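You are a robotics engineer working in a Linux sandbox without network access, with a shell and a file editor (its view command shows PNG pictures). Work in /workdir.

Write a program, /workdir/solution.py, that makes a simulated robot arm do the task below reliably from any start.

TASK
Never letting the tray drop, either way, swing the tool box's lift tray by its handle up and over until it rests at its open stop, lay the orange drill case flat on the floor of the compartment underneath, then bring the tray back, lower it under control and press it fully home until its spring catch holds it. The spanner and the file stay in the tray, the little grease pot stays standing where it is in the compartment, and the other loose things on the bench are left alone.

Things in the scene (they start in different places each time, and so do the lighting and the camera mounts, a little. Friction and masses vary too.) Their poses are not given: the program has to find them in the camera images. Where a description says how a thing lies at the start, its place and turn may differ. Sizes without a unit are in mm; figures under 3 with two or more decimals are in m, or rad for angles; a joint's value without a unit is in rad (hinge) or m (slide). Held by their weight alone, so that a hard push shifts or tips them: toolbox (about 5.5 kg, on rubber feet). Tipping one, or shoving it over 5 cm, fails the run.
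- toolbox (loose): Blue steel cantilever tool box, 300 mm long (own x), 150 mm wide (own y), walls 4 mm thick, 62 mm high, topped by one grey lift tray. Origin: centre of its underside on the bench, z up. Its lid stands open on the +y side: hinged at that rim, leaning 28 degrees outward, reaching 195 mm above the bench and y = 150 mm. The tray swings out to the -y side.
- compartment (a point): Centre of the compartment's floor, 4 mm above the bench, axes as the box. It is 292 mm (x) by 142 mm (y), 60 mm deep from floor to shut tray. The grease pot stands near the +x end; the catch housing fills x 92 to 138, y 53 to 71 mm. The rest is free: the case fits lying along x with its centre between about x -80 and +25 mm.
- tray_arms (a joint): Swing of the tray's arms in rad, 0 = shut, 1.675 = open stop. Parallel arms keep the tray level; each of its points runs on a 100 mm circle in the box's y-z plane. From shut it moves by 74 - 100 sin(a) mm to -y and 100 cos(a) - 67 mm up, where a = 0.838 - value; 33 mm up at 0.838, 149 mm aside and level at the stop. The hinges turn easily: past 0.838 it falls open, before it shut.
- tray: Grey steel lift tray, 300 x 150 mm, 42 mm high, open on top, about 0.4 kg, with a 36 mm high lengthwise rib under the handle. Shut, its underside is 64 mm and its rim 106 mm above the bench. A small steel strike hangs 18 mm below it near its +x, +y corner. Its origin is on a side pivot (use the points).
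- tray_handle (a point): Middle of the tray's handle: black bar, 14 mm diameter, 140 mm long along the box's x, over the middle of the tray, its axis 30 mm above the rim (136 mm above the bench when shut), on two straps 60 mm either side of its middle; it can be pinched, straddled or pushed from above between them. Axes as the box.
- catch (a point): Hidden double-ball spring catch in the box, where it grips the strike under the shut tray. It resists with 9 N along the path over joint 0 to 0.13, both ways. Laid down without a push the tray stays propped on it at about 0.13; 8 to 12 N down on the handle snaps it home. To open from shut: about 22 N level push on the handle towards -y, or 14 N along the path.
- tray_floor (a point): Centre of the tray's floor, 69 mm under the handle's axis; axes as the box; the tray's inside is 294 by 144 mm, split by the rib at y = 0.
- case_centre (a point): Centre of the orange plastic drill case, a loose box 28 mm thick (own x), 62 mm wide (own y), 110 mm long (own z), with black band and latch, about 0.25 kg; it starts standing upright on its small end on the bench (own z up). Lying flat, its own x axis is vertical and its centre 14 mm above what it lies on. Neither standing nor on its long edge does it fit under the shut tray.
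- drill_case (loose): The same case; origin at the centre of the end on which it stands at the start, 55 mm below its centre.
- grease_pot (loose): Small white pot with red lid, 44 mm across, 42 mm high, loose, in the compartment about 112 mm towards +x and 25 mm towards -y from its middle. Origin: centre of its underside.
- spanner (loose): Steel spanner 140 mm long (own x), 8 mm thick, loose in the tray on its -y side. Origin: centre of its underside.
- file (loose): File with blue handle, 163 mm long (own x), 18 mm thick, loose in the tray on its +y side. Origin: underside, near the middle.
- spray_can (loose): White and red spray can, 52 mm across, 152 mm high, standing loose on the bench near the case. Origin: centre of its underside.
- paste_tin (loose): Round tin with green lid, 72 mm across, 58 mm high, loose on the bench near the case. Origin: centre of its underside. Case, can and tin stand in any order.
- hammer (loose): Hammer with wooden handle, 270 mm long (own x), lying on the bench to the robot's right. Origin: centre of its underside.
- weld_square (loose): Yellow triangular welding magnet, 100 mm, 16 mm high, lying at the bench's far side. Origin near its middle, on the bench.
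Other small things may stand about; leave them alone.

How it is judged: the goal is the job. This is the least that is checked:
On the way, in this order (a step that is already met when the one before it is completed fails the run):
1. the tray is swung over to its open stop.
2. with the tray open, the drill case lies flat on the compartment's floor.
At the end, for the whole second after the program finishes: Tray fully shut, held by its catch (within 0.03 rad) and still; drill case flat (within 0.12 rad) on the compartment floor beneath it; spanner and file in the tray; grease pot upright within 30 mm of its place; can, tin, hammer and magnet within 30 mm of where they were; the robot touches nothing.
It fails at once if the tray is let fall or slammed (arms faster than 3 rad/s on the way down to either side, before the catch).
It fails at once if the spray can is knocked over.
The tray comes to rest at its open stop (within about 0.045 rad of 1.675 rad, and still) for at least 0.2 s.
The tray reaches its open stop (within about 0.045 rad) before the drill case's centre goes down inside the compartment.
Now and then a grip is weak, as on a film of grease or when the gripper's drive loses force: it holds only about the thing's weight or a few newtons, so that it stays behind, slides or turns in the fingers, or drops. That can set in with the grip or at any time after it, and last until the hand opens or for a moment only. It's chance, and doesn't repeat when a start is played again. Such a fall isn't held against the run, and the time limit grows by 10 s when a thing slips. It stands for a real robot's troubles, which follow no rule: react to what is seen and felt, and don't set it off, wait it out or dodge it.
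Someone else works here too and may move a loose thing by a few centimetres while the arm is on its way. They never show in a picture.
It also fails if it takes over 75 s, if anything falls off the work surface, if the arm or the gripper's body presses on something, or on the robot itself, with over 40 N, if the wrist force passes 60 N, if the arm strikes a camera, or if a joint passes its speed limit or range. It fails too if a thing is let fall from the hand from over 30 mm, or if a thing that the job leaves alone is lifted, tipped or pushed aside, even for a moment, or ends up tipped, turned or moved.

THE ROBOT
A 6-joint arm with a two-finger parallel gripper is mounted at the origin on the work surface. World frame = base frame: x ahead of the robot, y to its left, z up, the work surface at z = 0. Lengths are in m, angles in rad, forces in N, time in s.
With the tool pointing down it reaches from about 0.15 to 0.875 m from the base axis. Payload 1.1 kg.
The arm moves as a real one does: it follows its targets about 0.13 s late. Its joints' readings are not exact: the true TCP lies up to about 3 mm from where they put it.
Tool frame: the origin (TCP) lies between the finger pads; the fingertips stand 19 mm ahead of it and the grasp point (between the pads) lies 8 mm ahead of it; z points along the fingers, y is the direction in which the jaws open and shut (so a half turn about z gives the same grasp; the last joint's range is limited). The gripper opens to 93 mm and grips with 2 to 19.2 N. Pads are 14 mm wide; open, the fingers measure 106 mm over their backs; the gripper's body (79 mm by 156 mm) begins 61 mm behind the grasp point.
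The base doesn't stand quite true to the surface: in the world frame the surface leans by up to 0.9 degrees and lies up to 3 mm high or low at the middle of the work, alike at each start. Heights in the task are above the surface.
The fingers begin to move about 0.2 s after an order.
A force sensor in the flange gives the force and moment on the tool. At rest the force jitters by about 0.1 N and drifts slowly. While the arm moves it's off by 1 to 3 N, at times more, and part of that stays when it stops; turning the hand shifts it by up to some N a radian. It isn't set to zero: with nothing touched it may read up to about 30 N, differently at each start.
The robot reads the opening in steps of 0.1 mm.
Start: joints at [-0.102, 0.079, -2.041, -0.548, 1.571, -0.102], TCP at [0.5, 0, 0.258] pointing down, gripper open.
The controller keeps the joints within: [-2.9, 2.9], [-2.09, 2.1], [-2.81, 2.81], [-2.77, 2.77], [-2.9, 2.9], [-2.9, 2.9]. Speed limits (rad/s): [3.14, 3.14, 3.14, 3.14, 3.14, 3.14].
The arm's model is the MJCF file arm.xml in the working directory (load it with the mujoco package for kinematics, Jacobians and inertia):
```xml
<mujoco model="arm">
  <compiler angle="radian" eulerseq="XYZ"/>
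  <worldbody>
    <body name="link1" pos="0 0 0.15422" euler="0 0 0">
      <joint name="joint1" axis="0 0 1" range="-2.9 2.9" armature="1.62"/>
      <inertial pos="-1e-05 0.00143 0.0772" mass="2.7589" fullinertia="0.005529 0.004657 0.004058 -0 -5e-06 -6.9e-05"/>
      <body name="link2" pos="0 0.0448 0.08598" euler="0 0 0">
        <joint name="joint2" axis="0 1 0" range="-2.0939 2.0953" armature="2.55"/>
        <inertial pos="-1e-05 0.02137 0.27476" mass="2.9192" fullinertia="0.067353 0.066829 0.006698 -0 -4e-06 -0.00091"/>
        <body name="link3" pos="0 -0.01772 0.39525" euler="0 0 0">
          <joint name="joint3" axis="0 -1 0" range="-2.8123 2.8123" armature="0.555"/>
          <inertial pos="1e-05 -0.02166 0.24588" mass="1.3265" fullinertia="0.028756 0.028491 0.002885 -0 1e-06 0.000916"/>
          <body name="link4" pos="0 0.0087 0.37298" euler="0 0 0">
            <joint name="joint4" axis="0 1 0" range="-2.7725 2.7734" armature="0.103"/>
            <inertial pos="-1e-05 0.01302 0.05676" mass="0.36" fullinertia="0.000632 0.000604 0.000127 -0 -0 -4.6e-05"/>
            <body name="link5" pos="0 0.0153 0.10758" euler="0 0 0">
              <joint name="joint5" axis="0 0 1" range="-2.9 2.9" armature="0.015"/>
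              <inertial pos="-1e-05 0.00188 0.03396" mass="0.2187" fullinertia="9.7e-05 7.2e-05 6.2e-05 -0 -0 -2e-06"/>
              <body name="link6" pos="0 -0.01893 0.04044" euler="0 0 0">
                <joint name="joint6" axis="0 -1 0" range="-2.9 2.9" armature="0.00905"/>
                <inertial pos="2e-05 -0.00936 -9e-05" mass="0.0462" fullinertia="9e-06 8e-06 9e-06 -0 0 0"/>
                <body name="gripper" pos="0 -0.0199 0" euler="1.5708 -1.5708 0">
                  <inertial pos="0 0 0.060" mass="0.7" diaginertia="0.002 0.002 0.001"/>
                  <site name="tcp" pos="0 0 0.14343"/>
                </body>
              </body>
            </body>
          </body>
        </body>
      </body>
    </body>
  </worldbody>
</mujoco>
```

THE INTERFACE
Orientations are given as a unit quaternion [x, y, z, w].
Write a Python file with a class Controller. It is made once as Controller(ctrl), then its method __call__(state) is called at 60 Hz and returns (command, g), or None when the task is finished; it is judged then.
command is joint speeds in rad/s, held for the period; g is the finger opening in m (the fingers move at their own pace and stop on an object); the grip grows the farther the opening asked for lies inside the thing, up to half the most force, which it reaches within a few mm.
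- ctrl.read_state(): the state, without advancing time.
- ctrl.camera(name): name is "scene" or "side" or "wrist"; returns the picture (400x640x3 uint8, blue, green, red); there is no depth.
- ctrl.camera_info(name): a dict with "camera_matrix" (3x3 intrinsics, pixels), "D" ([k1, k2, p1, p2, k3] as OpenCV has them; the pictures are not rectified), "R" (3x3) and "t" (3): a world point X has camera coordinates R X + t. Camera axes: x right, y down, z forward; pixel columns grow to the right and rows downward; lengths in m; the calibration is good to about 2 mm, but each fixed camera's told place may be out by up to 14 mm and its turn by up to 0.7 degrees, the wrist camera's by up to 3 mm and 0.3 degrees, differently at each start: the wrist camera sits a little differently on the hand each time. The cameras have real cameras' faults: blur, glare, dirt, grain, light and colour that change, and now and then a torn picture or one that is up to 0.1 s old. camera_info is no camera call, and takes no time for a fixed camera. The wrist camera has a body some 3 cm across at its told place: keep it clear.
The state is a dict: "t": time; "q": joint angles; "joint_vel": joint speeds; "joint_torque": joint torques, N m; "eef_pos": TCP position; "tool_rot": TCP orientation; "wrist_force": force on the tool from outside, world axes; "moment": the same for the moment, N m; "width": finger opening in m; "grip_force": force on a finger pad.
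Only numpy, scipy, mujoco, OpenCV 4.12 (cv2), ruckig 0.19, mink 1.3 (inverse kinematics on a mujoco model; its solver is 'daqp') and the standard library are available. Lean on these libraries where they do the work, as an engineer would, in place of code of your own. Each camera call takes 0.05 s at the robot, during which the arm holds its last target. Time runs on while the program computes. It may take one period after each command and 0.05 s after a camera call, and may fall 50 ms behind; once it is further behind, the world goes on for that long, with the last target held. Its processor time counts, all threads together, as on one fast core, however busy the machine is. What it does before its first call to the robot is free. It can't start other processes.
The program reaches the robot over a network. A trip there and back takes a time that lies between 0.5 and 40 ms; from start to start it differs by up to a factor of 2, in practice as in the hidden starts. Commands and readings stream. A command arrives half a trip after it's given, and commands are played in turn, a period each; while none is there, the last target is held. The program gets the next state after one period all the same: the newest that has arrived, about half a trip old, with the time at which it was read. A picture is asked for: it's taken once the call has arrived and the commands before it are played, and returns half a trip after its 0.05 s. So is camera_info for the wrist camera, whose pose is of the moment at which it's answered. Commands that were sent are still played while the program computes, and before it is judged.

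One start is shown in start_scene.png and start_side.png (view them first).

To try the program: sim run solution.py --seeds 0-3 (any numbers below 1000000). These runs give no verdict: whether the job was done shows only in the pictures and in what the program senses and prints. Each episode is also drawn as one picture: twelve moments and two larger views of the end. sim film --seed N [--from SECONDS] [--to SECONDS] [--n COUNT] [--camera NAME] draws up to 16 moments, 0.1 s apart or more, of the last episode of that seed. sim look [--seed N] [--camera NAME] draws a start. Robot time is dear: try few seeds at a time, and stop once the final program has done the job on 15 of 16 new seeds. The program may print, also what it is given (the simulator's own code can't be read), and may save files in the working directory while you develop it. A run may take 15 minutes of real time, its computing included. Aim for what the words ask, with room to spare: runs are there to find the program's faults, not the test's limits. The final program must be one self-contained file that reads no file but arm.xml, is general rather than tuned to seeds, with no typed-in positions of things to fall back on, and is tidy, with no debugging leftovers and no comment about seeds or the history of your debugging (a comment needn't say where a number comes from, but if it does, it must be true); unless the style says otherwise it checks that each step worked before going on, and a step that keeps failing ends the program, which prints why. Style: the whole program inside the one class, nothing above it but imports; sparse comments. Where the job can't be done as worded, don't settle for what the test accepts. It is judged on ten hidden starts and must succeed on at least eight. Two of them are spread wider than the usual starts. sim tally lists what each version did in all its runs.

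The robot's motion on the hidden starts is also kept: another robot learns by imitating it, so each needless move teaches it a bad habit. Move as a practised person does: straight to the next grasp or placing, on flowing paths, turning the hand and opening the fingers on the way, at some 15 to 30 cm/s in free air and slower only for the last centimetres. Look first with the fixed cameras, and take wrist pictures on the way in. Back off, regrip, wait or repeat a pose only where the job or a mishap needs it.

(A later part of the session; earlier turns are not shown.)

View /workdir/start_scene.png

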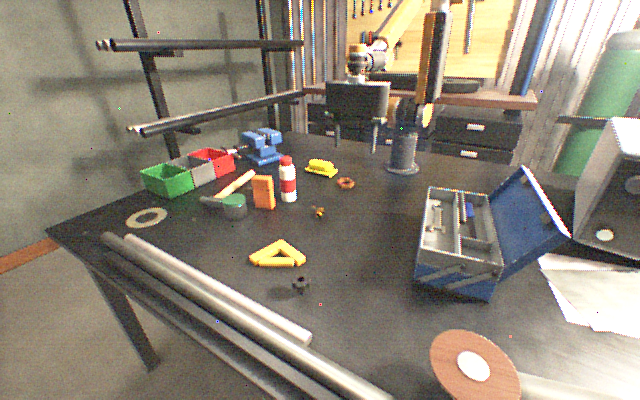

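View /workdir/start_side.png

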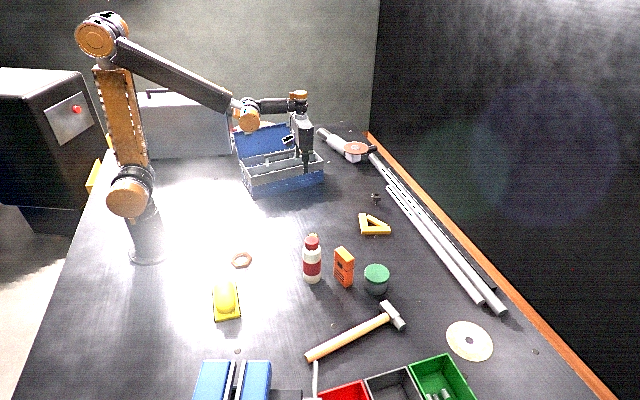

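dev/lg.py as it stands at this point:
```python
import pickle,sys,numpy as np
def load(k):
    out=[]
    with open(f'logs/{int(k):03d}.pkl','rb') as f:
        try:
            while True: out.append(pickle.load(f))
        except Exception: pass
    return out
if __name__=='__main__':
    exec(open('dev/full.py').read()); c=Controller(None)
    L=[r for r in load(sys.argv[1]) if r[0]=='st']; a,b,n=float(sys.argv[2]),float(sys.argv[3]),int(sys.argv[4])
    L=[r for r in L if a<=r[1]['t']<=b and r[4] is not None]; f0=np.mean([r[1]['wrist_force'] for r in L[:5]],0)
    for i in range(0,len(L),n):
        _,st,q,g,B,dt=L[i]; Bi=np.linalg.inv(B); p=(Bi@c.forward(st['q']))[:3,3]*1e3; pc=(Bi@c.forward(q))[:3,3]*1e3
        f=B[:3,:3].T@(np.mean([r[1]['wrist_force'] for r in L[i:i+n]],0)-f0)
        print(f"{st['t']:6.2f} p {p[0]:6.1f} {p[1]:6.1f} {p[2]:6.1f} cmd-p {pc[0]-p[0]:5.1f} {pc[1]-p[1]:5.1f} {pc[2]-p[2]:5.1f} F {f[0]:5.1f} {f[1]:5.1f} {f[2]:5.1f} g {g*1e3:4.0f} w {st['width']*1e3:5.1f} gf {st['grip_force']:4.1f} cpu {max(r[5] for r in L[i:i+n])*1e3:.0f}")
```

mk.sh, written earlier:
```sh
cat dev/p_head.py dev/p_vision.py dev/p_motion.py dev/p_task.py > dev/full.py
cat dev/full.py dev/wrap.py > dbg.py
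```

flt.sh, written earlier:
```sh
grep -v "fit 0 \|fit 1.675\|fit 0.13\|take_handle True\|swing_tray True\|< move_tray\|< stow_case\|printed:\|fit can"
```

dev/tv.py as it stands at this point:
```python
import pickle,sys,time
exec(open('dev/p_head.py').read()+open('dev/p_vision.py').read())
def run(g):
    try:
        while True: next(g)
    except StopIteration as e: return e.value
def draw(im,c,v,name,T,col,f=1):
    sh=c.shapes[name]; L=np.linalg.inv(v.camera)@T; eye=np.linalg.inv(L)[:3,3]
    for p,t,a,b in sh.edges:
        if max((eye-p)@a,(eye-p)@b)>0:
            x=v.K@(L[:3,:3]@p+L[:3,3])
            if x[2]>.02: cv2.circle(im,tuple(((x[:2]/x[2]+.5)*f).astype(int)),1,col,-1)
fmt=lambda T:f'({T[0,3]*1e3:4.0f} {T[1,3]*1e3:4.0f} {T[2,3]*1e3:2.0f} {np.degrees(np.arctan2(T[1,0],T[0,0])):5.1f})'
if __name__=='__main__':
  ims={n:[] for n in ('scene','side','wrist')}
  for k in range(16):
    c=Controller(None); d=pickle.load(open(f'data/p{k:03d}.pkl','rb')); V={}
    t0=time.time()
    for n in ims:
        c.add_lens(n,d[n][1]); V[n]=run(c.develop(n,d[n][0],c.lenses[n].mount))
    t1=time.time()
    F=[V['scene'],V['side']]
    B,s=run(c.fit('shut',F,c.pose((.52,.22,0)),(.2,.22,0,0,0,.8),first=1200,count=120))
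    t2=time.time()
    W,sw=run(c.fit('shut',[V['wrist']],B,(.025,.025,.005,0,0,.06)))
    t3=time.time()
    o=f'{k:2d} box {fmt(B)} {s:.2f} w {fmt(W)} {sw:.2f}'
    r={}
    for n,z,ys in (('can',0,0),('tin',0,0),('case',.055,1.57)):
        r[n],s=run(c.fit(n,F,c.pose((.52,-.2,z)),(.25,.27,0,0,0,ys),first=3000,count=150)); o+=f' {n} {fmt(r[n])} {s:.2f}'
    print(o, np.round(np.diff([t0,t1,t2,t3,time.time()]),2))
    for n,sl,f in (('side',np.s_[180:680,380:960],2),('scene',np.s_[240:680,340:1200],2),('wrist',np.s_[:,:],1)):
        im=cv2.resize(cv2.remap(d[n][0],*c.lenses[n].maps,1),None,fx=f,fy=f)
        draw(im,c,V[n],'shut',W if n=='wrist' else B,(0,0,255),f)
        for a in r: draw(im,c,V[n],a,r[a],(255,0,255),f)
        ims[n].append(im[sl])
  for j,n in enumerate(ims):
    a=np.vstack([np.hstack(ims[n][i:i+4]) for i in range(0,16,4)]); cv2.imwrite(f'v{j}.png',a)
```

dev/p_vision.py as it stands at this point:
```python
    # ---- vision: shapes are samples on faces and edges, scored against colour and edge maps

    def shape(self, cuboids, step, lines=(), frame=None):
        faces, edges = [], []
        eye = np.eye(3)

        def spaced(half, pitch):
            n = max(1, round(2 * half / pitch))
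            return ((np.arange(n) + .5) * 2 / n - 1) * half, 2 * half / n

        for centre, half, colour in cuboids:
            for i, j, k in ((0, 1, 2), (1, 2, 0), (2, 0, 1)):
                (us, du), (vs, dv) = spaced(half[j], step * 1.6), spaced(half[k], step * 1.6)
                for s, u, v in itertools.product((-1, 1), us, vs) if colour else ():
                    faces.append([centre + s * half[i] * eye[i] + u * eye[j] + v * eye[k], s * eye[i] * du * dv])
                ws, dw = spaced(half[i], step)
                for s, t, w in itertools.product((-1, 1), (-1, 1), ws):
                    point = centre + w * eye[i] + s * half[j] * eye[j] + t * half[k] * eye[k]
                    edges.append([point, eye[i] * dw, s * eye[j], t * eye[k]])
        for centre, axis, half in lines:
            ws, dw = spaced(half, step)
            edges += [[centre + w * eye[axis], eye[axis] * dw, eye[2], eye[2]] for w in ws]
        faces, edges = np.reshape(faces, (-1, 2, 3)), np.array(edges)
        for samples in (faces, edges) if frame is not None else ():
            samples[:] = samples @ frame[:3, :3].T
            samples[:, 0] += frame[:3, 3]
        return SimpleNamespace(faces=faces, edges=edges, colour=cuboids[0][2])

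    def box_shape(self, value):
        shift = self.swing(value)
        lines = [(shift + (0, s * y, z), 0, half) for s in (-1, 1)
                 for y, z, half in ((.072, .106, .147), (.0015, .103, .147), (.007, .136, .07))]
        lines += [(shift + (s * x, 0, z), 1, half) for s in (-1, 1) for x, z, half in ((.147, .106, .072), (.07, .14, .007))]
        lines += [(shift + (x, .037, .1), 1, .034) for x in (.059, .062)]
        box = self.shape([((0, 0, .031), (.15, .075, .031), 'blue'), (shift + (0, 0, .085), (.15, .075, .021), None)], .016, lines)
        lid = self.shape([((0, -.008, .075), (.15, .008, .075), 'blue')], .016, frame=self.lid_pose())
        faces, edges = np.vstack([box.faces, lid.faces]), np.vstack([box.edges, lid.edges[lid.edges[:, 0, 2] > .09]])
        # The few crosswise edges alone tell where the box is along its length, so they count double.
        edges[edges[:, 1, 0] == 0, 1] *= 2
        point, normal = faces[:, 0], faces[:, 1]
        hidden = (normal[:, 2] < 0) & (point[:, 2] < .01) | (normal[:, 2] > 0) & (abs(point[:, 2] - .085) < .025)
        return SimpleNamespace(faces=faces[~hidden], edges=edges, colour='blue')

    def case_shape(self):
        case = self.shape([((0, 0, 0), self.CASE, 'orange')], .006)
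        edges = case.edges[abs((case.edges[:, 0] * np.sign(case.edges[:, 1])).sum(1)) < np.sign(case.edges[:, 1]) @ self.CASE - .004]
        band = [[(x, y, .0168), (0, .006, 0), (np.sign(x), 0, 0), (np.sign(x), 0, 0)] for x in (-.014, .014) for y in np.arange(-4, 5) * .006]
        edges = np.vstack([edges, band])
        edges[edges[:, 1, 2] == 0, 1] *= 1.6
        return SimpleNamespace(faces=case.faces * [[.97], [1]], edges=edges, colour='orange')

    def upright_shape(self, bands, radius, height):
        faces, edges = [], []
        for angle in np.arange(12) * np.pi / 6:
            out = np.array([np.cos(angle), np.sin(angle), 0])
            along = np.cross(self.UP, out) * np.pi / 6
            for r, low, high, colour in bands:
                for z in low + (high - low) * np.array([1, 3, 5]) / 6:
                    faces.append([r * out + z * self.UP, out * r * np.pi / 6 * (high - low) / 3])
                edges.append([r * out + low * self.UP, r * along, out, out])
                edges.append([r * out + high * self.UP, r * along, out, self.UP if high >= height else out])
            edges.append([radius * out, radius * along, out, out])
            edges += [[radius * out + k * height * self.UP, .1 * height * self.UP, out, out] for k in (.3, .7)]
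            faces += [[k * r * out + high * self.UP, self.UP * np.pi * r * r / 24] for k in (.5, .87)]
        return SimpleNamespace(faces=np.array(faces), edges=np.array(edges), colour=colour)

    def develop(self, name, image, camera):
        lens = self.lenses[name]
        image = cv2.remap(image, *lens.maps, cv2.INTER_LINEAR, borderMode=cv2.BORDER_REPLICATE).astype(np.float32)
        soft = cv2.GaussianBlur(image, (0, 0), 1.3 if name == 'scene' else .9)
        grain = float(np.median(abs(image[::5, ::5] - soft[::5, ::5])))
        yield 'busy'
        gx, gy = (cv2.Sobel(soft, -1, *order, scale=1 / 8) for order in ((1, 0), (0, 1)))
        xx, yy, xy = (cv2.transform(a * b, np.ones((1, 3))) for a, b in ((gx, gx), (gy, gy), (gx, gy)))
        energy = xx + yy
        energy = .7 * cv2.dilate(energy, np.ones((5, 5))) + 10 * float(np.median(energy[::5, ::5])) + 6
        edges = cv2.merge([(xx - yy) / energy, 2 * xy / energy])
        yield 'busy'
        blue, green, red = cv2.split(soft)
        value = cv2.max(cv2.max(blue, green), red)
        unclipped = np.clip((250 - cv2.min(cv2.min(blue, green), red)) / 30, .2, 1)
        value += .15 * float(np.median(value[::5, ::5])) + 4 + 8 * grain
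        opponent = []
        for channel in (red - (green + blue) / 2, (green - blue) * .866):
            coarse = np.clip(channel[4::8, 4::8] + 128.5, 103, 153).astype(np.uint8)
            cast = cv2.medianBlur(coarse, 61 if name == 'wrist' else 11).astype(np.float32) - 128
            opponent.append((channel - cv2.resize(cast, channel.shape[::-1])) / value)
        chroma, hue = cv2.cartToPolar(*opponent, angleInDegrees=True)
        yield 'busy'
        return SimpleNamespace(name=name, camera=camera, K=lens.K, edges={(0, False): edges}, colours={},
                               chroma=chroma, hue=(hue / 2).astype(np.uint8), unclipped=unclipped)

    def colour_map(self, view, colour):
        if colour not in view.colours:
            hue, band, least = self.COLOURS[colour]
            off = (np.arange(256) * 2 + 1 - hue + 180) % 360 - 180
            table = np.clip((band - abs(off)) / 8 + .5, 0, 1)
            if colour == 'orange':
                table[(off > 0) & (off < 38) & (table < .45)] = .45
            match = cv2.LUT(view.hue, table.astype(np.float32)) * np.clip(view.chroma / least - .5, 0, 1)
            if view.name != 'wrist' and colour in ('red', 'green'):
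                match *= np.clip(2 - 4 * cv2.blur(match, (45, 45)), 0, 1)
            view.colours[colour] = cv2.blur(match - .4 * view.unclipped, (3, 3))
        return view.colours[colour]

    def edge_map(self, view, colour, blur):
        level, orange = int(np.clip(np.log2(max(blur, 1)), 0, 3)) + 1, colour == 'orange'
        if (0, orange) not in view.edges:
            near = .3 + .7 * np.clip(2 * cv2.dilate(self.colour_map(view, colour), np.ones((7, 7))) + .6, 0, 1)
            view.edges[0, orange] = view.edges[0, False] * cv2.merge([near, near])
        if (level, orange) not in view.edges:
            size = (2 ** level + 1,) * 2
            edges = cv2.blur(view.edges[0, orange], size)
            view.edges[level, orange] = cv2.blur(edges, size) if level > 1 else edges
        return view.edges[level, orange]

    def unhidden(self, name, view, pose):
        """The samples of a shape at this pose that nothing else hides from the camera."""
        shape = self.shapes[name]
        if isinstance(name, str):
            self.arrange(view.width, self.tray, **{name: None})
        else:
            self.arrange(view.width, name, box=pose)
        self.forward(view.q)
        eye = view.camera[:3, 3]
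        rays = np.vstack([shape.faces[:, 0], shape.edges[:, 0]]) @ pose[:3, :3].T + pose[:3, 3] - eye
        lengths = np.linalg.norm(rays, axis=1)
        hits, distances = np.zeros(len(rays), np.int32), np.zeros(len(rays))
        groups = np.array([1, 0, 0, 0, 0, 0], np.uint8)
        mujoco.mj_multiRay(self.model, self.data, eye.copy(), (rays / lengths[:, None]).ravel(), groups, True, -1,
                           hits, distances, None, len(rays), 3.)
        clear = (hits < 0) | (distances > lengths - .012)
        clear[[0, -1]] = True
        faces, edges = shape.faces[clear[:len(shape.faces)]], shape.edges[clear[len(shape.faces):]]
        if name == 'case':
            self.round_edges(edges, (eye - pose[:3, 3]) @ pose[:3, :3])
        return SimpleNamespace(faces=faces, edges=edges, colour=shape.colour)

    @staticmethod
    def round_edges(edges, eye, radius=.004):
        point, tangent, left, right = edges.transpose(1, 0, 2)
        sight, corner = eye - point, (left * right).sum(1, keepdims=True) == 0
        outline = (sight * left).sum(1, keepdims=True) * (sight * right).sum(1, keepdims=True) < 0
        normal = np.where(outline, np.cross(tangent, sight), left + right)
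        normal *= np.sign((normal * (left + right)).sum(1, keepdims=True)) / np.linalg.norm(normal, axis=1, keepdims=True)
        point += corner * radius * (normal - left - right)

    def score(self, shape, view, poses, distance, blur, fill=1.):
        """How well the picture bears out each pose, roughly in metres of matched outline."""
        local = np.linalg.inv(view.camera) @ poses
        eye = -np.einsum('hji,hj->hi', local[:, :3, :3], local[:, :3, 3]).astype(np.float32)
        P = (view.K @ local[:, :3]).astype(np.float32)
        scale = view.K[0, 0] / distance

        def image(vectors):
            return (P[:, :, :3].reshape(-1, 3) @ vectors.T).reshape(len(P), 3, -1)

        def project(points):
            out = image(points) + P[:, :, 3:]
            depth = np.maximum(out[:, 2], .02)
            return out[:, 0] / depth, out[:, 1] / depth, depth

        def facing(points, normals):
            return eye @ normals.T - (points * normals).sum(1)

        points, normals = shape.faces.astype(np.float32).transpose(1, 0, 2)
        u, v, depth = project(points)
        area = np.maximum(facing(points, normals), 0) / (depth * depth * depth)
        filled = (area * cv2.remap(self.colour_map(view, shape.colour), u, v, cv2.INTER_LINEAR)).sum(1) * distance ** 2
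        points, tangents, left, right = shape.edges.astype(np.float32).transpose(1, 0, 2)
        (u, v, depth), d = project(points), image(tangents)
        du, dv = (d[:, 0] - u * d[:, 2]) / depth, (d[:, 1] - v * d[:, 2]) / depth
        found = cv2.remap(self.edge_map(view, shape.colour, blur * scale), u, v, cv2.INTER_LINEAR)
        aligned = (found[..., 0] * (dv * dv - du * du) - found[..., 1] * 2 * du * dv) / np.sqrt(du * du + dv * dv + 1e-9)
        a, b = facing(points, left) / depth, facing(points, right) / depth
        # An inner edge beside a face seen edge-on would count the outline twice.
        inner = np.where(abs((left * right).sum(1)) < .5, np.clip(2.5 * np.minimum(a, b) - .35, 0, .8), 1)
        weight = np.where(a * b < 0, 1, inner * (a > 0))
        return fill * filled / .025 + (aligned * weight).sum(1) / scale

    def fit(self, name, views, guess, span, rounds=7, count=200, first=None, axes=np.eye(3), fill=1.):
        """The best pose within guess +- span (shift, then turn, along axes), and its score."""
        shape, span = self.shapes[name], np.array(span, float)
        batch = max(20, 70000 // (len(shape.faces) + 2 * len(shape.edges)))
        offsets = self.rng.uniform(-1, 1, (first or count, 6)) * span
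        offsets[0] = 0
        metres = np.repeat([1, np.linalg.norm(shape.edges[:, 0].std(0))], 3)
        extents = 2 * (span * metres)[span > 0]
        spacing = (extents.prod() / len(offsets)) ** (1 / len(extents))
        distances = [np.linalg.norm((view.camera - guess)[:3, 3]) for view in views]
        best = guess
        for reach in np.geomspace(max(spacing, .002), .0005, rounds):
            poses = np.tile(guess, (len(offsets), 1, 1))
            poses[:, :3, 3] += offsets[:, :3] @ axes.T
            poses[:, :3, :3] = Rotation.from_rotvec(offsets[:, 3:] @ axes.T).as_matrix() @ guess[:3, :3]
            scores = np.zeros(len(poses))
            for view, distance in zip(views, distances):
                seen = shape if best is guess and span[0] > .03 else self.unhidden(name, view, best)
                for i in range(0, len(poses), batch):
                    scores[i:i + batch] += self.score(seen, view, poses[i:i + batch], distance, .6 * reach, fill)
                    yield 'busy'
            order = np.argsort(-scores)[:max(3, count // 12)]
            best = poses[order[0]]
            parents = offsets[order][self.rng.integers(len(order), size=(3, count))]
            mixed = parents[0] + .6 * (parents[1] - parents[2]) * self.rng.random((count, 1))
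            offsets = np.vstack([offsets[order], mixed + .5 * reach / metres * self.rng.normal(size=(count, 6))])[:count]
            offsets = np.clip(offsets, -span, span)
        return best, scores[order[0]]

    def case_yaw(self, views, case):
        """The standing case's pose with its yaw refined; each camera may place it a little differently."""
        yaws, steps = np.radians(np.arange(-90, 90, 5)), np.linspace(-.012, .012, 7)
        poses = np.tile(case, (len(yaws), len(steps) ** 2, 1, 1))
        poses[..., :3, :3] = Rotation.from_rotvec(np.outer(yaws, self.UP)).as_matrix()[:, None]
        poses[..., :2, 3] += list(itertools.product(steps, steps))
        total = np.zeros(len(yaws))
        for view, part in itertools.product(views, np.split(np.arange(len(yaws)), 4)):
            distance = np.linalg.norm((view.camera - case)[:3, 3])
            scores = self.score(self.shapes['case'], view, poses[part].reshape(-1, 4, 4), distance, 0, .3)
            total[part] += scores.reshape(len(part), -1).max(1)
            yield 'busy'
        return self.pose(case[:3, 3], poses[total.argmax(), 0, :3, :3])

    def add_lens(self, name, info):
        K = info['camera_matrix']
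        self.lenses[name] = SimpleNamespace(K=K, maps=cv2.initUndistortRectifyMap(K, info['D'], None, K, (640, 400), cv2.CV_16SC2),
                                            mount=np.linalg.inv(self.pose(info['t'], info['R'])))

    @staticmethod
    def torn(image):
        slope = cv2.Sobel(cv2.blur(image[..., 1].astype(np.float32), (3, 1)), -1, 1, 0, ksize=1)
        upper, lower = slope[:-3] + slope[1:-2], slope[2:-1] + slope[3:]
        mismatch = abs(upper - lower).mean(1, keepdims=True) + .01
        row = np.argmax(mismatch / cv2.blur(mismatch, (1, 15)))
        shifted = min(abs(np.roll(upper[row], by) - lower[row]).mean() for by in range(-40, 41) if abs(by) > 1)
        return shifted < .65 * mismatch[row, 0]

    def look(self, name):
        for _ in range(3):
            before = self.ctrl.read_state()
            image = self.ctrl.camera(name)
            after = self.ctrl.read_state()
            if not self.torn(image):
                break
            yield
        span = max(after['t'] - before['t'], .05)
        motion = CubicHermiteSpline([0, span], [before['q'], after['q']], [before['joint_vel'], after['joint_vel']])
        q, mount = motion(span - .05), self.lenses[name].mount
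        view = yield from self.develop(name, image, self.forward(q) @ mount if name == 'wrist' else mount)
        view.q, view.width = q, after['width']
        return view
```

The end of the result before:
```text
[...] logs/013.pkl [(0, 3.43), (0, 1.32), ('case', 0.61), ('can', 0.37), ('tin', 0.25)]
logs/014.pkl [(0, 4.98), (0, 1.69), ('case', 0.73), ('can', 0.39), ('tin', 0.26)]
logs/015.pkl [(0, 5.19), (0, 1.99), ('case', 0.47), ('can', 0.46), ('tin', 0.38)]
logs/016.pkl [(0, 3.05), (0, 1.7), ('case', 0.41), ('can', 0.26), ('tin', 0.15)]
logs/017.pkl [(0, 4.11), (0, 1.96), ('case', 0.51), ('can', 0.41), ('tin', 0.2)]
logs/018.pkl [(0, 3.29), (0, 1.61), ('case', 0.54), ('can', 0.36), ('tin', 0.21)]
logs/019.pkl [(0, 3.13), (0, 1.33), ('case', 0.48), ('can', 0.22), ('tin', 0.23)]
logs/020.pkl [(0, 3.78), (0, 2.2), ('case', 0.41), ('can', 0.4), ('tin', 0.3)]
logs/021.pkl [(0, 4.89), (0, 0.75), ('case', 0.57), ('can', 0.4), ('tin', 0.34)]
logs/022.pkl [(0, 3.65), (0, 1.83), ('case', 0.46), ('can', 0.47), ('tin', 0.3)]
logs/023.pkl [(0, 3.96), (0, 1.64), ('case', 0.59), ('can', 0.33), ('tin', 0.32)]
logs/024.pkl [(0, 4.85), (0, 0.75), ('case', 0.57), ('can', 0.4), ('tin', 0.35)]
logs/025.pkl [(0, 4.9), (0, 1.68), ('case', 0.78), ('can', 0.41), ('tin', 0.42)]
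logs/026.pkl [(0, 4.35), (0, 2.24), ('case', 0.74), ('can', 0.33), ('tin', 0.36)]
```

```bash
cd /workdir && grep -n "left alone\|156" out.txt | head; sim run dbg.py --seeds 100-103 > out.txt; sh dev/flt.sh < out.txt
```

```text
seed 100: ran (22.9 s)
  peaks (forces smoothed over 0.04 s; joint_speed as a share of its limit): {'wrist_N': 23.36, 'joint_speed': 0.52}
    LOG 28
    6.17 fit case ['scene4', 'side5'] p=[ 499 -295   55] rv=[  0.    0.  -16.2] d=[ 4 -1  0] s=0.44
    6.25 plan 1 [ 0.6209 -0.1664 -0.766 ] (0, 0.013) 0.022 1.4222 0
    8.27 fit case ['wrist6'] p=[ 510 -288   49] rv=[  0.    0.  -14.8] d=[11  7 -6] s=0.40
    9.53 < pick held
    12.50 fit case ['wrist7'] p=[459 202 149] rv=[-25.3  33.4  71.1] d=[-1  1  4] s=0.58
    12.55 fit case ['wrist7'] p=[463 213 151] rv=[-16.3  21.5  72.9] d=[ 4 11  3] s=0.58
    14.78 < put_down True
    16.72 fit case ['wrist8'] p=[467 230  11] rv=[-81.4 -60.6 -81.4] d=[ 3 11 -4] s=0.38
    16.73 fit case ['wrist8'] p=[467 229  11] rv=[-81.  -61.7 -81.4] d=[ 0 -1  0] s=0.39
    16.73 < lies_flat True
seed 101: ran (23.03 s)
  peaks (forces smoothed over 0.04 s; joint_speed as a share of its limit): {'wrist_N': 19.34, 'joint_speed': 0.61}
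    LOG 27
    5.92 fit case ['scene4', 'side5'] p=[ 552 -333   55] rv=[  0.    0.  -28.8] d=[ 9 22  0] s=0.59
    6.01 plan 1 [-0.5567  0.3214 -0.766 ] (0, 0.013) 0.0204 1.3402 0
    8.22 fit case ['wrist6'] p=[ 550 -347   59] rv=[  0.    0.  -29.3] d=[ -1 -14   4] s=0.52
    9.41 < pick held
    12.49 fit case ['wrist7'] p=[485 153 152] rv=[-37.9 -40.5 -80.7] d=[0 2 5] s=0.58
    12.53 fit case ['wrist7'] p=[484 150 188] rv=[-41.4 -44.3 -79.5] d=[-1 -3 37] s=0.38
    14.66 < put_down True
    16.64 fit case ['wrist8'] p=[483 167  16] rv=[-66.7 -70.9 -66.7] d=[ 1  0 -4] s=0.44
    16.66 fit case ['wrist8'] p=[483 167  16] rv=[-66.7 -70.9 -66.7] d=[0 0 0] s=0.44
    16.66 < lies_flat True
seed 102: ran (26.17 s)
  peaks (forces smoothed over 0.04 s; joint_speed as a share of its limit): {'wrist_N': 18.72, 'joint_speed': 0.61}; upsets: ['drill_case was moved 26 mm at 7.1 s']
    LOG 29
    5.78 fit case ['scene4', 'side5'] p=[ 513 -381   55] rv=[ 0.  0. 18.] d=[11 23  0] s=0.38
    5.97 plan 1 [ 0.7544  0.133  -0.6428] (0, 0.013) 0.0239 1.265 0
    8.54 fit case ['wrist6'] p=[ 493 -382   49] rv=[ 0.   0.  12.9] d=[-20  -1  -6] s=0.29
    9.78 < pick held
    12.76 fit case ['wrist7'] p=[552  89 139] rv=[-38.8  43.5  76.6] d=[0 0 5] s=0.58
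    12.79 fit case ['wrist7'] p=[551  88 141] rv=[-37.7  42.2  77. ] d=[ 0 -1  2] s=0.56
    14.94 < put_down True
    16.91 fit case ['wrist8'] p=[555 107  10] rv=[-73.2 -66.6 -73.2] d=[ 3  7 -4] s=0.04
    16.93 fit case ['wrist8'] p=[555 107  10] rv=[-73.2 -66.6 -73.2] d=[0 0 0] s=0.04
    16.93 < lies_flat False
    18.38 fit case ['wrist9', 'scene10', 'side11'] p=[ 743 -117   34] rv=[-43.6   3.9  46.8] d=[ 18   9 -14] s=0.30
    18.76 fit case ['wrist9', 'scene10', 'side11'] p=[552 107  12] rv=[-64.   72.5  64. ] d=[ -3 154  -2] s=0.49
    18.81 fit case ['wrist9', 'scene10', 'side11'] p=[557 106  13] rv=[-66.   73.8  62.4] d=[ 4 -1  2] s=0.46
    18.98 fit case ['wrist9', 'scene10', 'side11'] p=[563  95  24] rv=[ 69.3  69.3 -69.3] d=[  8 142 -55] s=0.34
    19.04 fit case ['wrist9', 'scene10', 'side11'] p=[557 108  14] rv=[ 64.4  66.4 -77.7] d=[ -6  13 -10] s=0.46
    19.26 fit case ['wrist9', 'scene10', 'side11'] p=[ 717 -134    3] rv=[34.9 44.  47.5] d=[ -9  -5 -21] s=0.35
    19.49 < find_case 
seed 103: ran (22.55 s)
  peaks (forces smoothed over 0.04 s; joint_speed as a share of its limit): {'wrist_N': 19.93, 'joint_speed': 0.61}; upsets: ['drill_case was moved 18 mm at 4.6 s']
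    LOG 30
    5.69 fit case ['scene4', 'side5'] p=[ 458 -268   55] rv=[ 0.   0.  20.8] d=[-11 -20   0] s=0.49
    5.86 plan 1 [ 0.7198  0.262  -0.6428] (0, 0.013) 0.008 1.6516 0
    8.44 fit case ['wrist6'] p=[ 465 -262   54] rv=[ 0.   0.  31.6] d=[ 7  6 -1] s=0.29
    9.68 < pick held
    12.53 fit case ['wrist7'] p=[542  57 133] rv=[-47.5  38.1  93.8] d=[-2 -1  1] s=0.61
    12.56 fit case ['wrist7'] p=[536  81 182] rv=[-62.6  50.3  87.2] d=[-6 24 48] s=0.36
    14.31 < put_down True
    16.26 fit case ['wrist8'] p=[538  70  10] rv=[-57.4 -76.1 -57.4] d=[-3  2 -4] s=0.44
    16.27 fit case ['wrist8'] p=[535  72   4] rv=[-58.4 -72.8 -55.3] d=[-3  2 -6] s=0.46
    16.27 < lies_flat True
seed 100 drawn, picture: /workdir/pics/film_49_100.png
seed 101 drawn, picture: /workdir/pics/film_49_101.png
seed 102 drawn, picture: /workdir/pics/film_49_102.png
seed 103 drawn, picture: /workdir/pics/film_49_103.png
4 run
```

```bash
cd /workdir && cat dev/vf.py; OPENBLAS_NUM_THREADS=1 python dev/vf.py 29:8 29:9 29:6 28:8
```

View /workdir/v.png

View /workdir/pics/film_49_102.png

```text
import sys; sys.path.insert(0,'dev')
from lg import load
exec(open('dev/full.py').read())
from tv import draw
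exec(open('dev/full.py').read())
# usage: log:view ...
c=Controller(None); d=__import__('pickle').load(open('data/p000.pkl','rb'))
for n in ('scene','side','wrist'): c.add_lens(n,d[n][1])
tiles=[]
for a in sys.argv[1:]:
    k,j=map(int,a.split(':')); L=load(k)
    r=[r for r in L if r[0]=='im' and r[1]==j][0]; im=cv2.remap(r[3],*c.lenses[r[2]].maps,1)
    best={}
    for f in L:
        if f[0]=='fit' and j in dict(f[2]) and (f[1] not in best or f[4]>best[f[1]][4]): best[f[1]]=f
    for n,f in best.items(): draw(im,c,SimpleNamespace(camera=dict(f[2])[j],K=c.lenses[r[2]].K),n,f[3],(255,0,0) if n=='case' else (0,0,255))
    cv2.putText(im,f'{a} t={r[5]:.1f}',(5,20),0,.6,(0,255,0),2); tiles.append(im)
while len(tiles)%3: tiles.append(tiles[0]*0)
cv2.imwrite('v.png',np.vstack([np.hstack(tiles[i:i+3]) for i in range(0,len(tiles),3)]))
```

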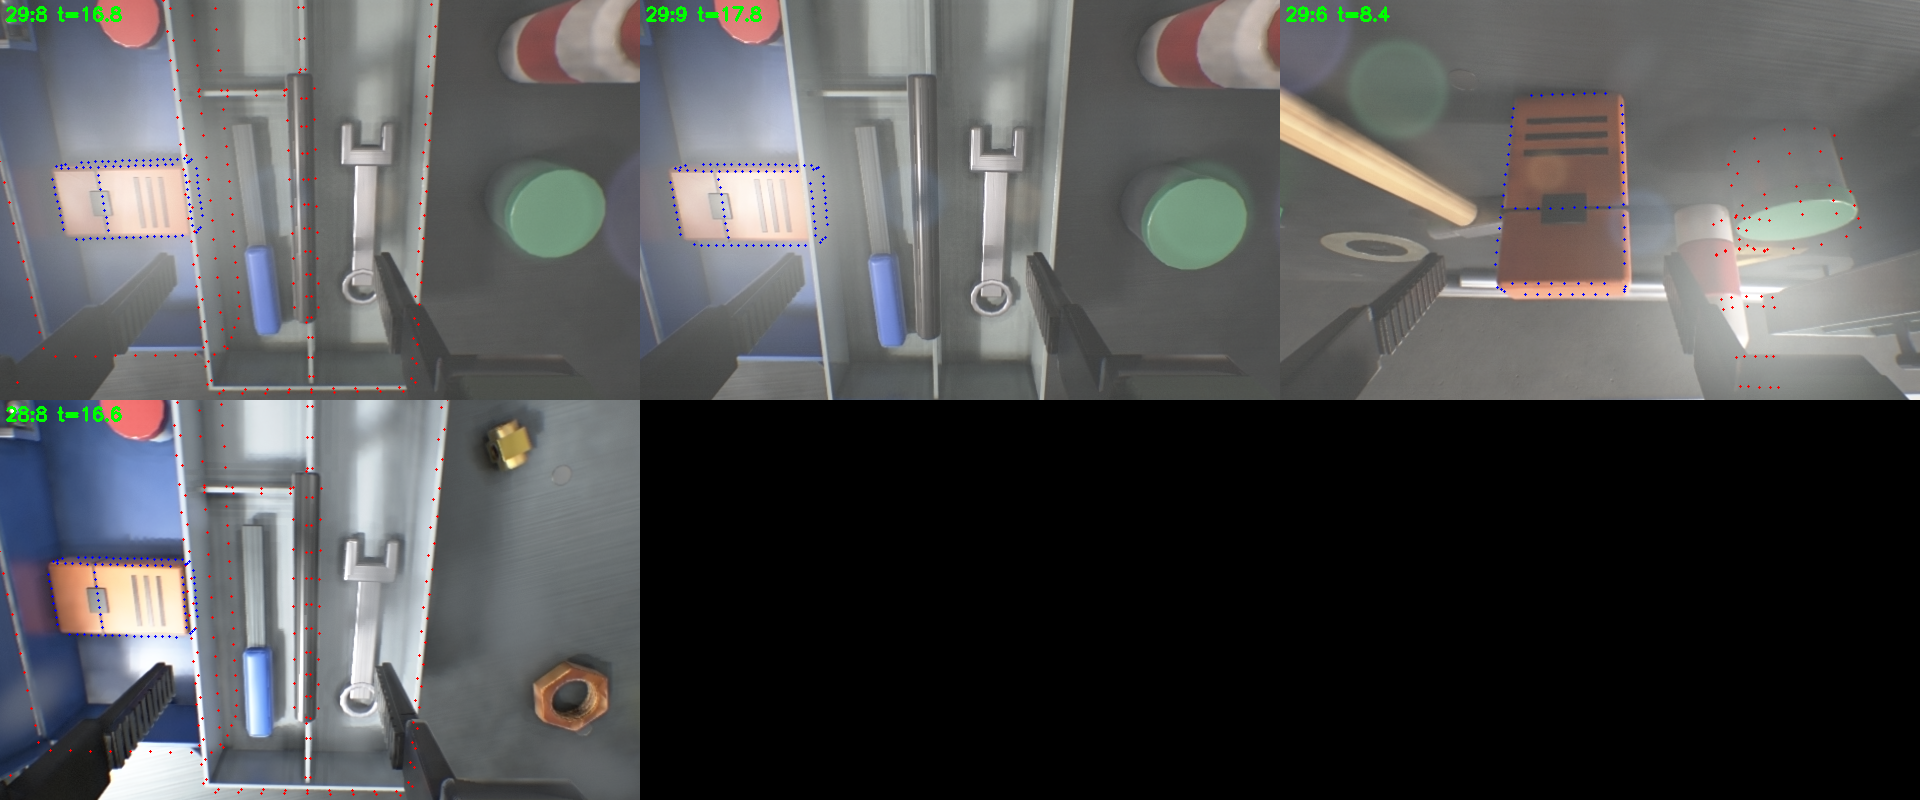

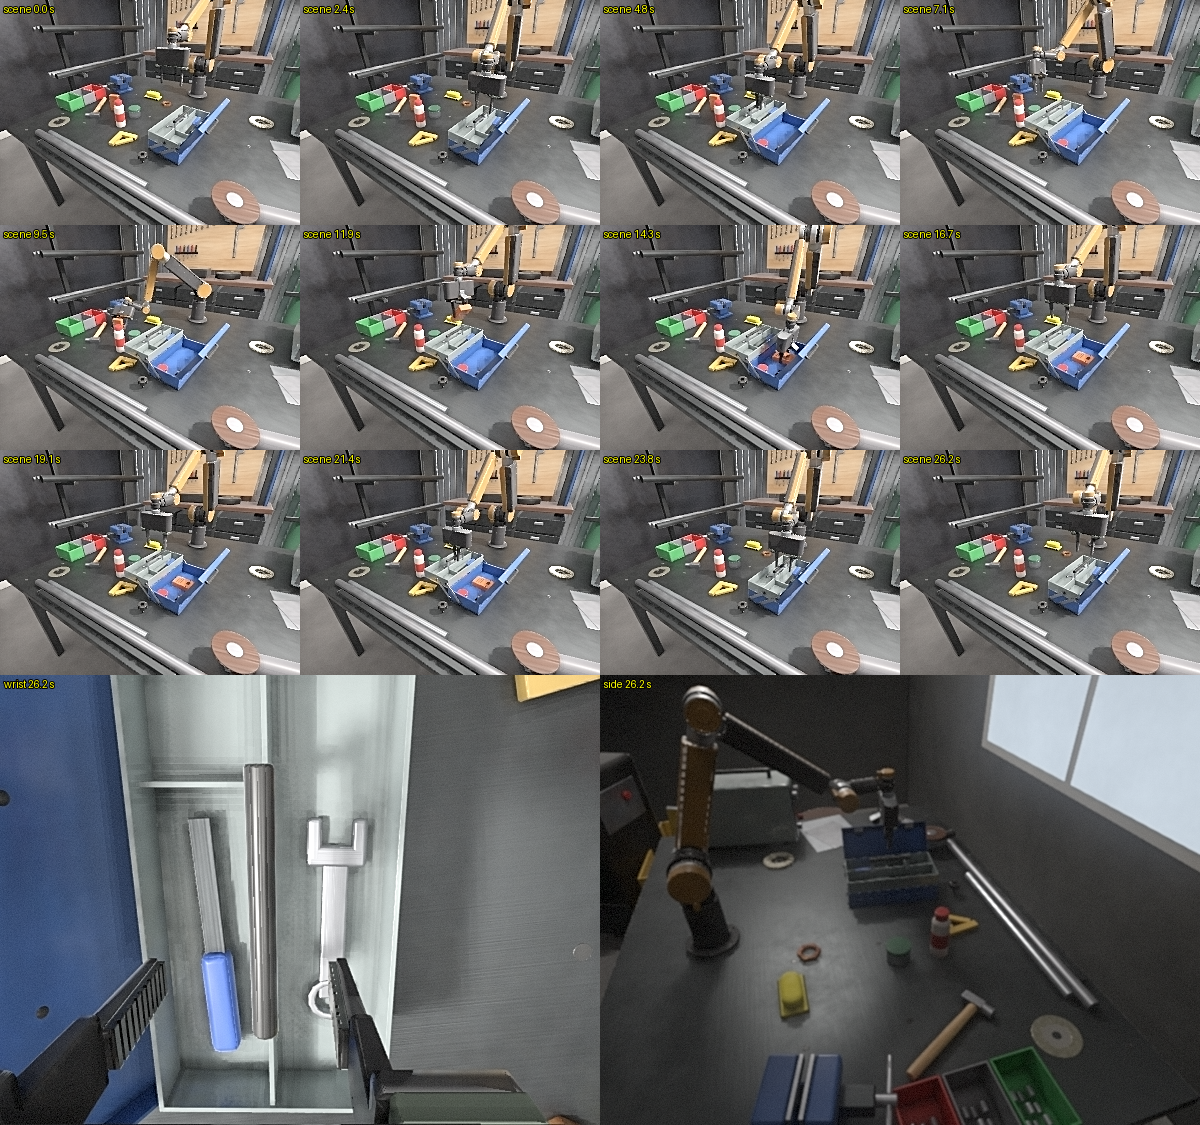

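```bash
cd /workdir && cat > dev/t9.py <<'E'
import sys; sys.path.insert(0,'dev')
from lg import load
exec(open('dev/full.py').read())
import pickle
def run(g):
    try:
        while True: next(g)
    except StopIteration as e: return e.value
c=Controller(None); d=pickle.load(open('data/p000.pkl','rb'))
for n in ('scene','side','wrist'): c.add_lens(n,d[n][1])
for k in range(5,31):
    L=load(k); ims={r[1]:r for r in L if r[0]=='im'}; vs={r[1]:r for r in L if r[0]=='view'}
    for f in L:
        if f[0]=='fit' and f[1]=='case' and len(f[2])==1 and f[6][0] in (.06,.025) and f[2][0][0] in vs:
            j,cam=f[2][0]; out=[]
            for least in (.22,.15,.12):
                c.COLOURS['orange']=(24,19,least)
                v=run(c.develop('wrist',ims[j][3],cam)); v.q,v.width=vs[j][2:4]; c.poses=dict(vs[j][4]); c.tray=vs[j][5]
                T,s=run(c.fit('case',[v],f[5],f[6],*((8,150,1200) if f[6][0]==.06 else (5,80,250))))
                e=f'{s:.2f} d={np.linalg.norm((T-f[3])[:3,3])*1e3:4.1f}'
                if f[6][0]==.025: e+=' t=%.2f'%run(c.fit('case',[v],T,(.02,.02,.025,.6,.6,.3),5,100,300))[1]
                out.append(e)
            print(k,j,'pick' if f[6][0]==.06 else 'flat',' | '.join(out))
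E
OPENBLAS_NUM_THREADS=1 python dev/t9.py | sort -k3,3 -s
```

```text
6 11 flat 0.47 d= 0.2 t=0.48 | 0.48 d= 0.3 t=0.52 | 0.48 d= 1.4 t=0.49
7 8 flat 0.40 d= 0.5 t=0.41 | 0.41 d= 0.9 t=0.44 | 0.41 d= 0.5 t=0.42
8 8 flat 0.50 d= 5.1 t=0.50 | 0.51 d= 3.8 t=0.51 | 0.52 d= 4.4 t=0.51
9 8 flat 0.39 d= 7.7 t=0.38 | 0.41 d= 0.9 t=0.41 | 0.40 d= 4.0 t=0.41
10 8 flat 0.30 d= 4.8 t=0.30 | 0.37 d= 0.1 t=0.38 | 0.40 d= 0.4 t=0.40
12 8 flat 0.42 d= 8.6 t=0.41 | 0.42 d= 2.9 t=0.42 | 0.42 d= 4.2 t=0.43
13 8 flat 0.52 d= 0.4 t=0.53 | 0.52 d= 2.7 t=0.55 | 0.54 d= 2.5 t=0.55
14 8 flat 0.45 d= 2.9 t=0.45 | 0.43 d= 6.4 t=0.43 | 0.45 d= 4.6 t=0.45
15 8 flat 0.48 d= 7.2 t=0.48 | 0.50 d= 0.7 t=0.51 | 0.50 d= 1.1 t=0.51
16 8 flat 0.46 d= 1.1 t=0.46 | 0.48 d= 0.8 t=0.48 | 0.47 d= 0.6 t=0.48
17 8 flat 0.47 d= 0.3 t=0.48 | 0.49 d= 4.2 t=0.49 | 0.49 d= 0.3 t=0.50
18 8 flat 0.50 d= 4.2 t=0.52 | 0.52 d= 1.1 t=0.52 | 0.53 d= 2.6 t=0.53
19 12 flat 0.46 d= 0.3 t=0.47 | 0.48 d= 0.5 t=0.48 | 0.48 d= 1.0 t=0.48
20 12 flat 0.34 d= 0.5 t=0.35 | 0.40 d= 0.2 t=0.42 | 0.41 d= 0.1 t=0.45
22 16 flat 0.52 d= 0.6 t=0.53 | 0.51 d= 5.8 t=0.52 | 0.53 d= 3.0 t=0.54
23 8 flat 0.34 d= 0.6 t=0.35 | 0.42 d= 5.2 t=0.42 | 0.44 d= 0.7 t=0.50
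24 12 flat 0.31 d= 3.1 t=0.35 | 0.39 d= 2.6 t=0.42 | 0.39 d= 3.1 t=0.41
25 9 flat 0.40 d= 0.7 t=0.42 | 0.43 d= 1.1 t=0.44 | 0.44 d= 0.1 t=0.45
26 8 flat 0.18 d= 0.4 t=0.18 | 0.23 d= 0.9 t=0.24 | 0.26 d= 0.7 t=0.28
27 8 flat 0.43 d= 9.0 t=0.42 | 0.46 d= 2.1 t=0.47 | 0.46 d= 5.5 t=0.46
28 8 flat 0.32 d= 0.3 t=0.39 | 0.46 d= 0.3 t=0.48 | 0.50 d= 0.5 t=0.51
29 8 flat 0.05 d= 1.0 t=0.04 | 0.24 d= 1.4 t=0.24 | 0.32 d= 0.9 t=0.33
30 8 flat 0.43 d= 5.9 t=0.43 | 0.43 d= 3.1 t=0.44 | 0.43 d= 1.6 t=0.44
5 6 pick 0.57 d= 0.6 | 0.54 d= 0.5 | 0.59 d= 0.5
6 8 pick 0.27 d= 0.6 | 0.28 d= 0.7 | 0.28 d= 1.5
6 9 pick 0.51 d= 3.5 | 0.51 d= 2.6 | 0.51 d= 2.3
7 6 pick 0.35 d= 0.7 | 0.40 d= 0.6 | 0.40 d= 0.7
8 6 pick 0.41 d= 4.0 | 0.42 d= 4.2 | 0.42 d= 4.5
9 6 pick 0.42 d= 0.4 | 0.45 d= 0.2 | 0.46 d= 0.6
10 6 pick 0.33 d= 0.2 | 0.35 d= 0.3 | 0.36 d= 0.7
11 6 pick 0.42 d=10.4 | 0.45 d=11.1 | 0.45 d=10.2
12 6 pick 0.42 d= 0.6 | 0.42 d= 0.3 | 0.42 d= 1.3
13 6 pick 0.42 d= 0.1 | 0.42 d= 1.2 | 0.42 d= 0.6
14 6 pick 0.51 d= 1.0 | 0.52 d= 1.3 | 0.51 d= 0.4
15 6 pick 0.32 d= 0.4 | 0.35 d= 0.4 | 0.35 d= 0.4
16 6 pick 0.30 d= 0.7 | 0.34 d= 0.2 | 0.34 d= 0.6
17 6 pick 0.41 d= 8.7 | 0.43 d= 1.4 | 0.48 d= 1.3
18 6 pick 0.31 d= 2.1 | 0.36 d= 0.2 | 0.38 d= 1.0
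19 6 pick 0.30 d= 4.1 | 0.41 d=16.4 | 0.43 d=15.9
19 10 pick 0.39 d= 5.4 | 0.47 d= 0.7 | 0.44 d= 5.8
20 6 pick 0.37 d= 0.4 | 0.37 d= 0.4 | 0.37 d= 0.5
20 10 pick 0.37 d= 0.3 | 0.37 d= 0.4 | 0.37 d= 0.3
22 6 pick 0.44 d= 1.3 | 0.44 d= 0.4 | 0.44 d= 0.6
22 12 pick 0.31 d=12.2 | 0.30 d= 6.2 | 0.32 d= 5.5
22 14 pick 0.53 d= 1.0 | 0.53 d= 2.3 | 0.53 d= 2.0
23 6 pick 0.41 d= 4.8 | 0.41 d= 4.8 | 0.41 d= 5.3
24 10 pick 0.46 d= 8.5 | 0.52 d=11.4 | 0.53 d= 9.4
25 7 pick 0.38 d= 0.8 | 0.38 d= 0.5 | 0.38 d= 0.6
26 6 pick 0.41 d= 0.2 | 0.43 d= 0.6 | 0.44 d= 0.6
27 6 pick 0.52 d= 1.0 | 0.52 d= 0.3 | 0.53 d= 0.5
28 6 pick 0.40 d= 0.8 | 0.40 d= 0.8 | 0.40 d= 0.8
29 6 pick 0.30 d= 7.5 | 0.51 d= 8.6 | 0.52 d= 8.1
30 6 pick 0.36 d= 1.3 | 0.33 d= 1.4 | 0.36 d= 1.8
```

```bash
cd /workdir && python - <<'E'
p='dev/p_vision.py'; s=open(p).read()
a="""                table[(off > 0) & (off < 38) & (table < .45)] = .45
"""
assert a in s
s=s.replace(a,a+"""                least *= .62 if view.name == 'wrist' else 1  # glare pales it from close by
""")
open(p,'w').write(s)
E
sh dev/mk.sh
cat > dev/t10.py <<'E'
import sys; sys.path.insert(0,'dev')
from lg import load
from tv import draw
exec(open('dev/full.py').read())
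import pickle
def run(g):
    try:
        while True: next(g)
    except StopIteration as e: return e.value
c=Controller(None); d=pickle.load(open('data/p000.pkl','rb'))
for n in ('scene','side','wrist'): c.add_lens(n,d[n][1])
tiles=[]
for k in range(5,31):
    L=load(k); ims={r[1]:r for r in L if r[0]=='im'}; vs={r[1]:r for r in L if r[0]=='view'}
    for f in L:
        if f[0]=='fit' and f[1]=='case' and len(f[2])==1 and f[2][0][0] in vs:
            j,cam=f[2][0]
            if (k,j) in ((19,6),(29,6),(24,10),(11,6),(22,12),(23,6)) and f[6][0]==.06 or f[6][0]==.005:
                v=run(c.develop('wrist',ims[j][3],cam)); v.q,v.width=vs[j][2:4]; c.poses=dict(vs[j][4]); c.tray=vs[j][5]
                if f[6][0]==.06:
                    T,s=run(c.fit('case',[v],f[5],f[6],8,150,1200))
                    im=cv2.remap(ims[j][3],*c.lenses['wrist'].maps,1)
                    draw(im,c,v,'case',f[3],(0,0,255)); draw(im,c,v,'case',T,(255,0,0)); tiles.append(im)
                else:
                    R=c.forward(v.q)[:3,:3]
                    T,s=run(c.fit('case',[v],f[5],f[6],4,80,None,R,4)); M,b=run(c.fit('case',[v],T,(.05,.001,.05,0,1.5,0),6,120,900,R,4))
                    print(k,j,f'held {s:.2f} gain {b-s:.2f}')
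cv2.imwrite('v.png',np.vstack([np.hstack(tiles[i:i+3]) for i in range(0,6,3)]))
E
OPENBLAS_NUM_THREADS=1 python dev/t10.py
```

View /workdir/v.png

```text
6 10 held 0.58 gain -0.14
7 7 held 0.68 gain -0.00
8 7 held 0.81 gain -0.01
9 7 held 0.77 gain 0.02
10 7 held 0.75 gain -0.08
11 7 held 0.66 gain -0.11
12 7 held 0.66 gain -0.12
13 7 held 0.69 gain -0.01
14 7 held 0.72 gain -0.00
15 7 held 0.53 gain 0.05
16 7 held 0.75 gain -0.00
17 7 held 0.60 gain -0.04
18 7 held 0.65 gain 0.03
19 11 held 0.71 gain -0.12
20 11 held 0.75 gain -0.01
22 13 held 0.35 gain 0.01
22 15 held 0.59 gain -0.20
23 7 held 0.66 gain -0.01
24 11 held 0.59 gain -0.04
25 8 held 0.70 gain 0.07
26 7 held 0.61 gain -0.20
27 7 held 0.64 gain -0.35
28 7 held 0.63 gain 0.05
29 7 held 0.61 gain -0.17
30 7 held 0.62 gain -0.12
```

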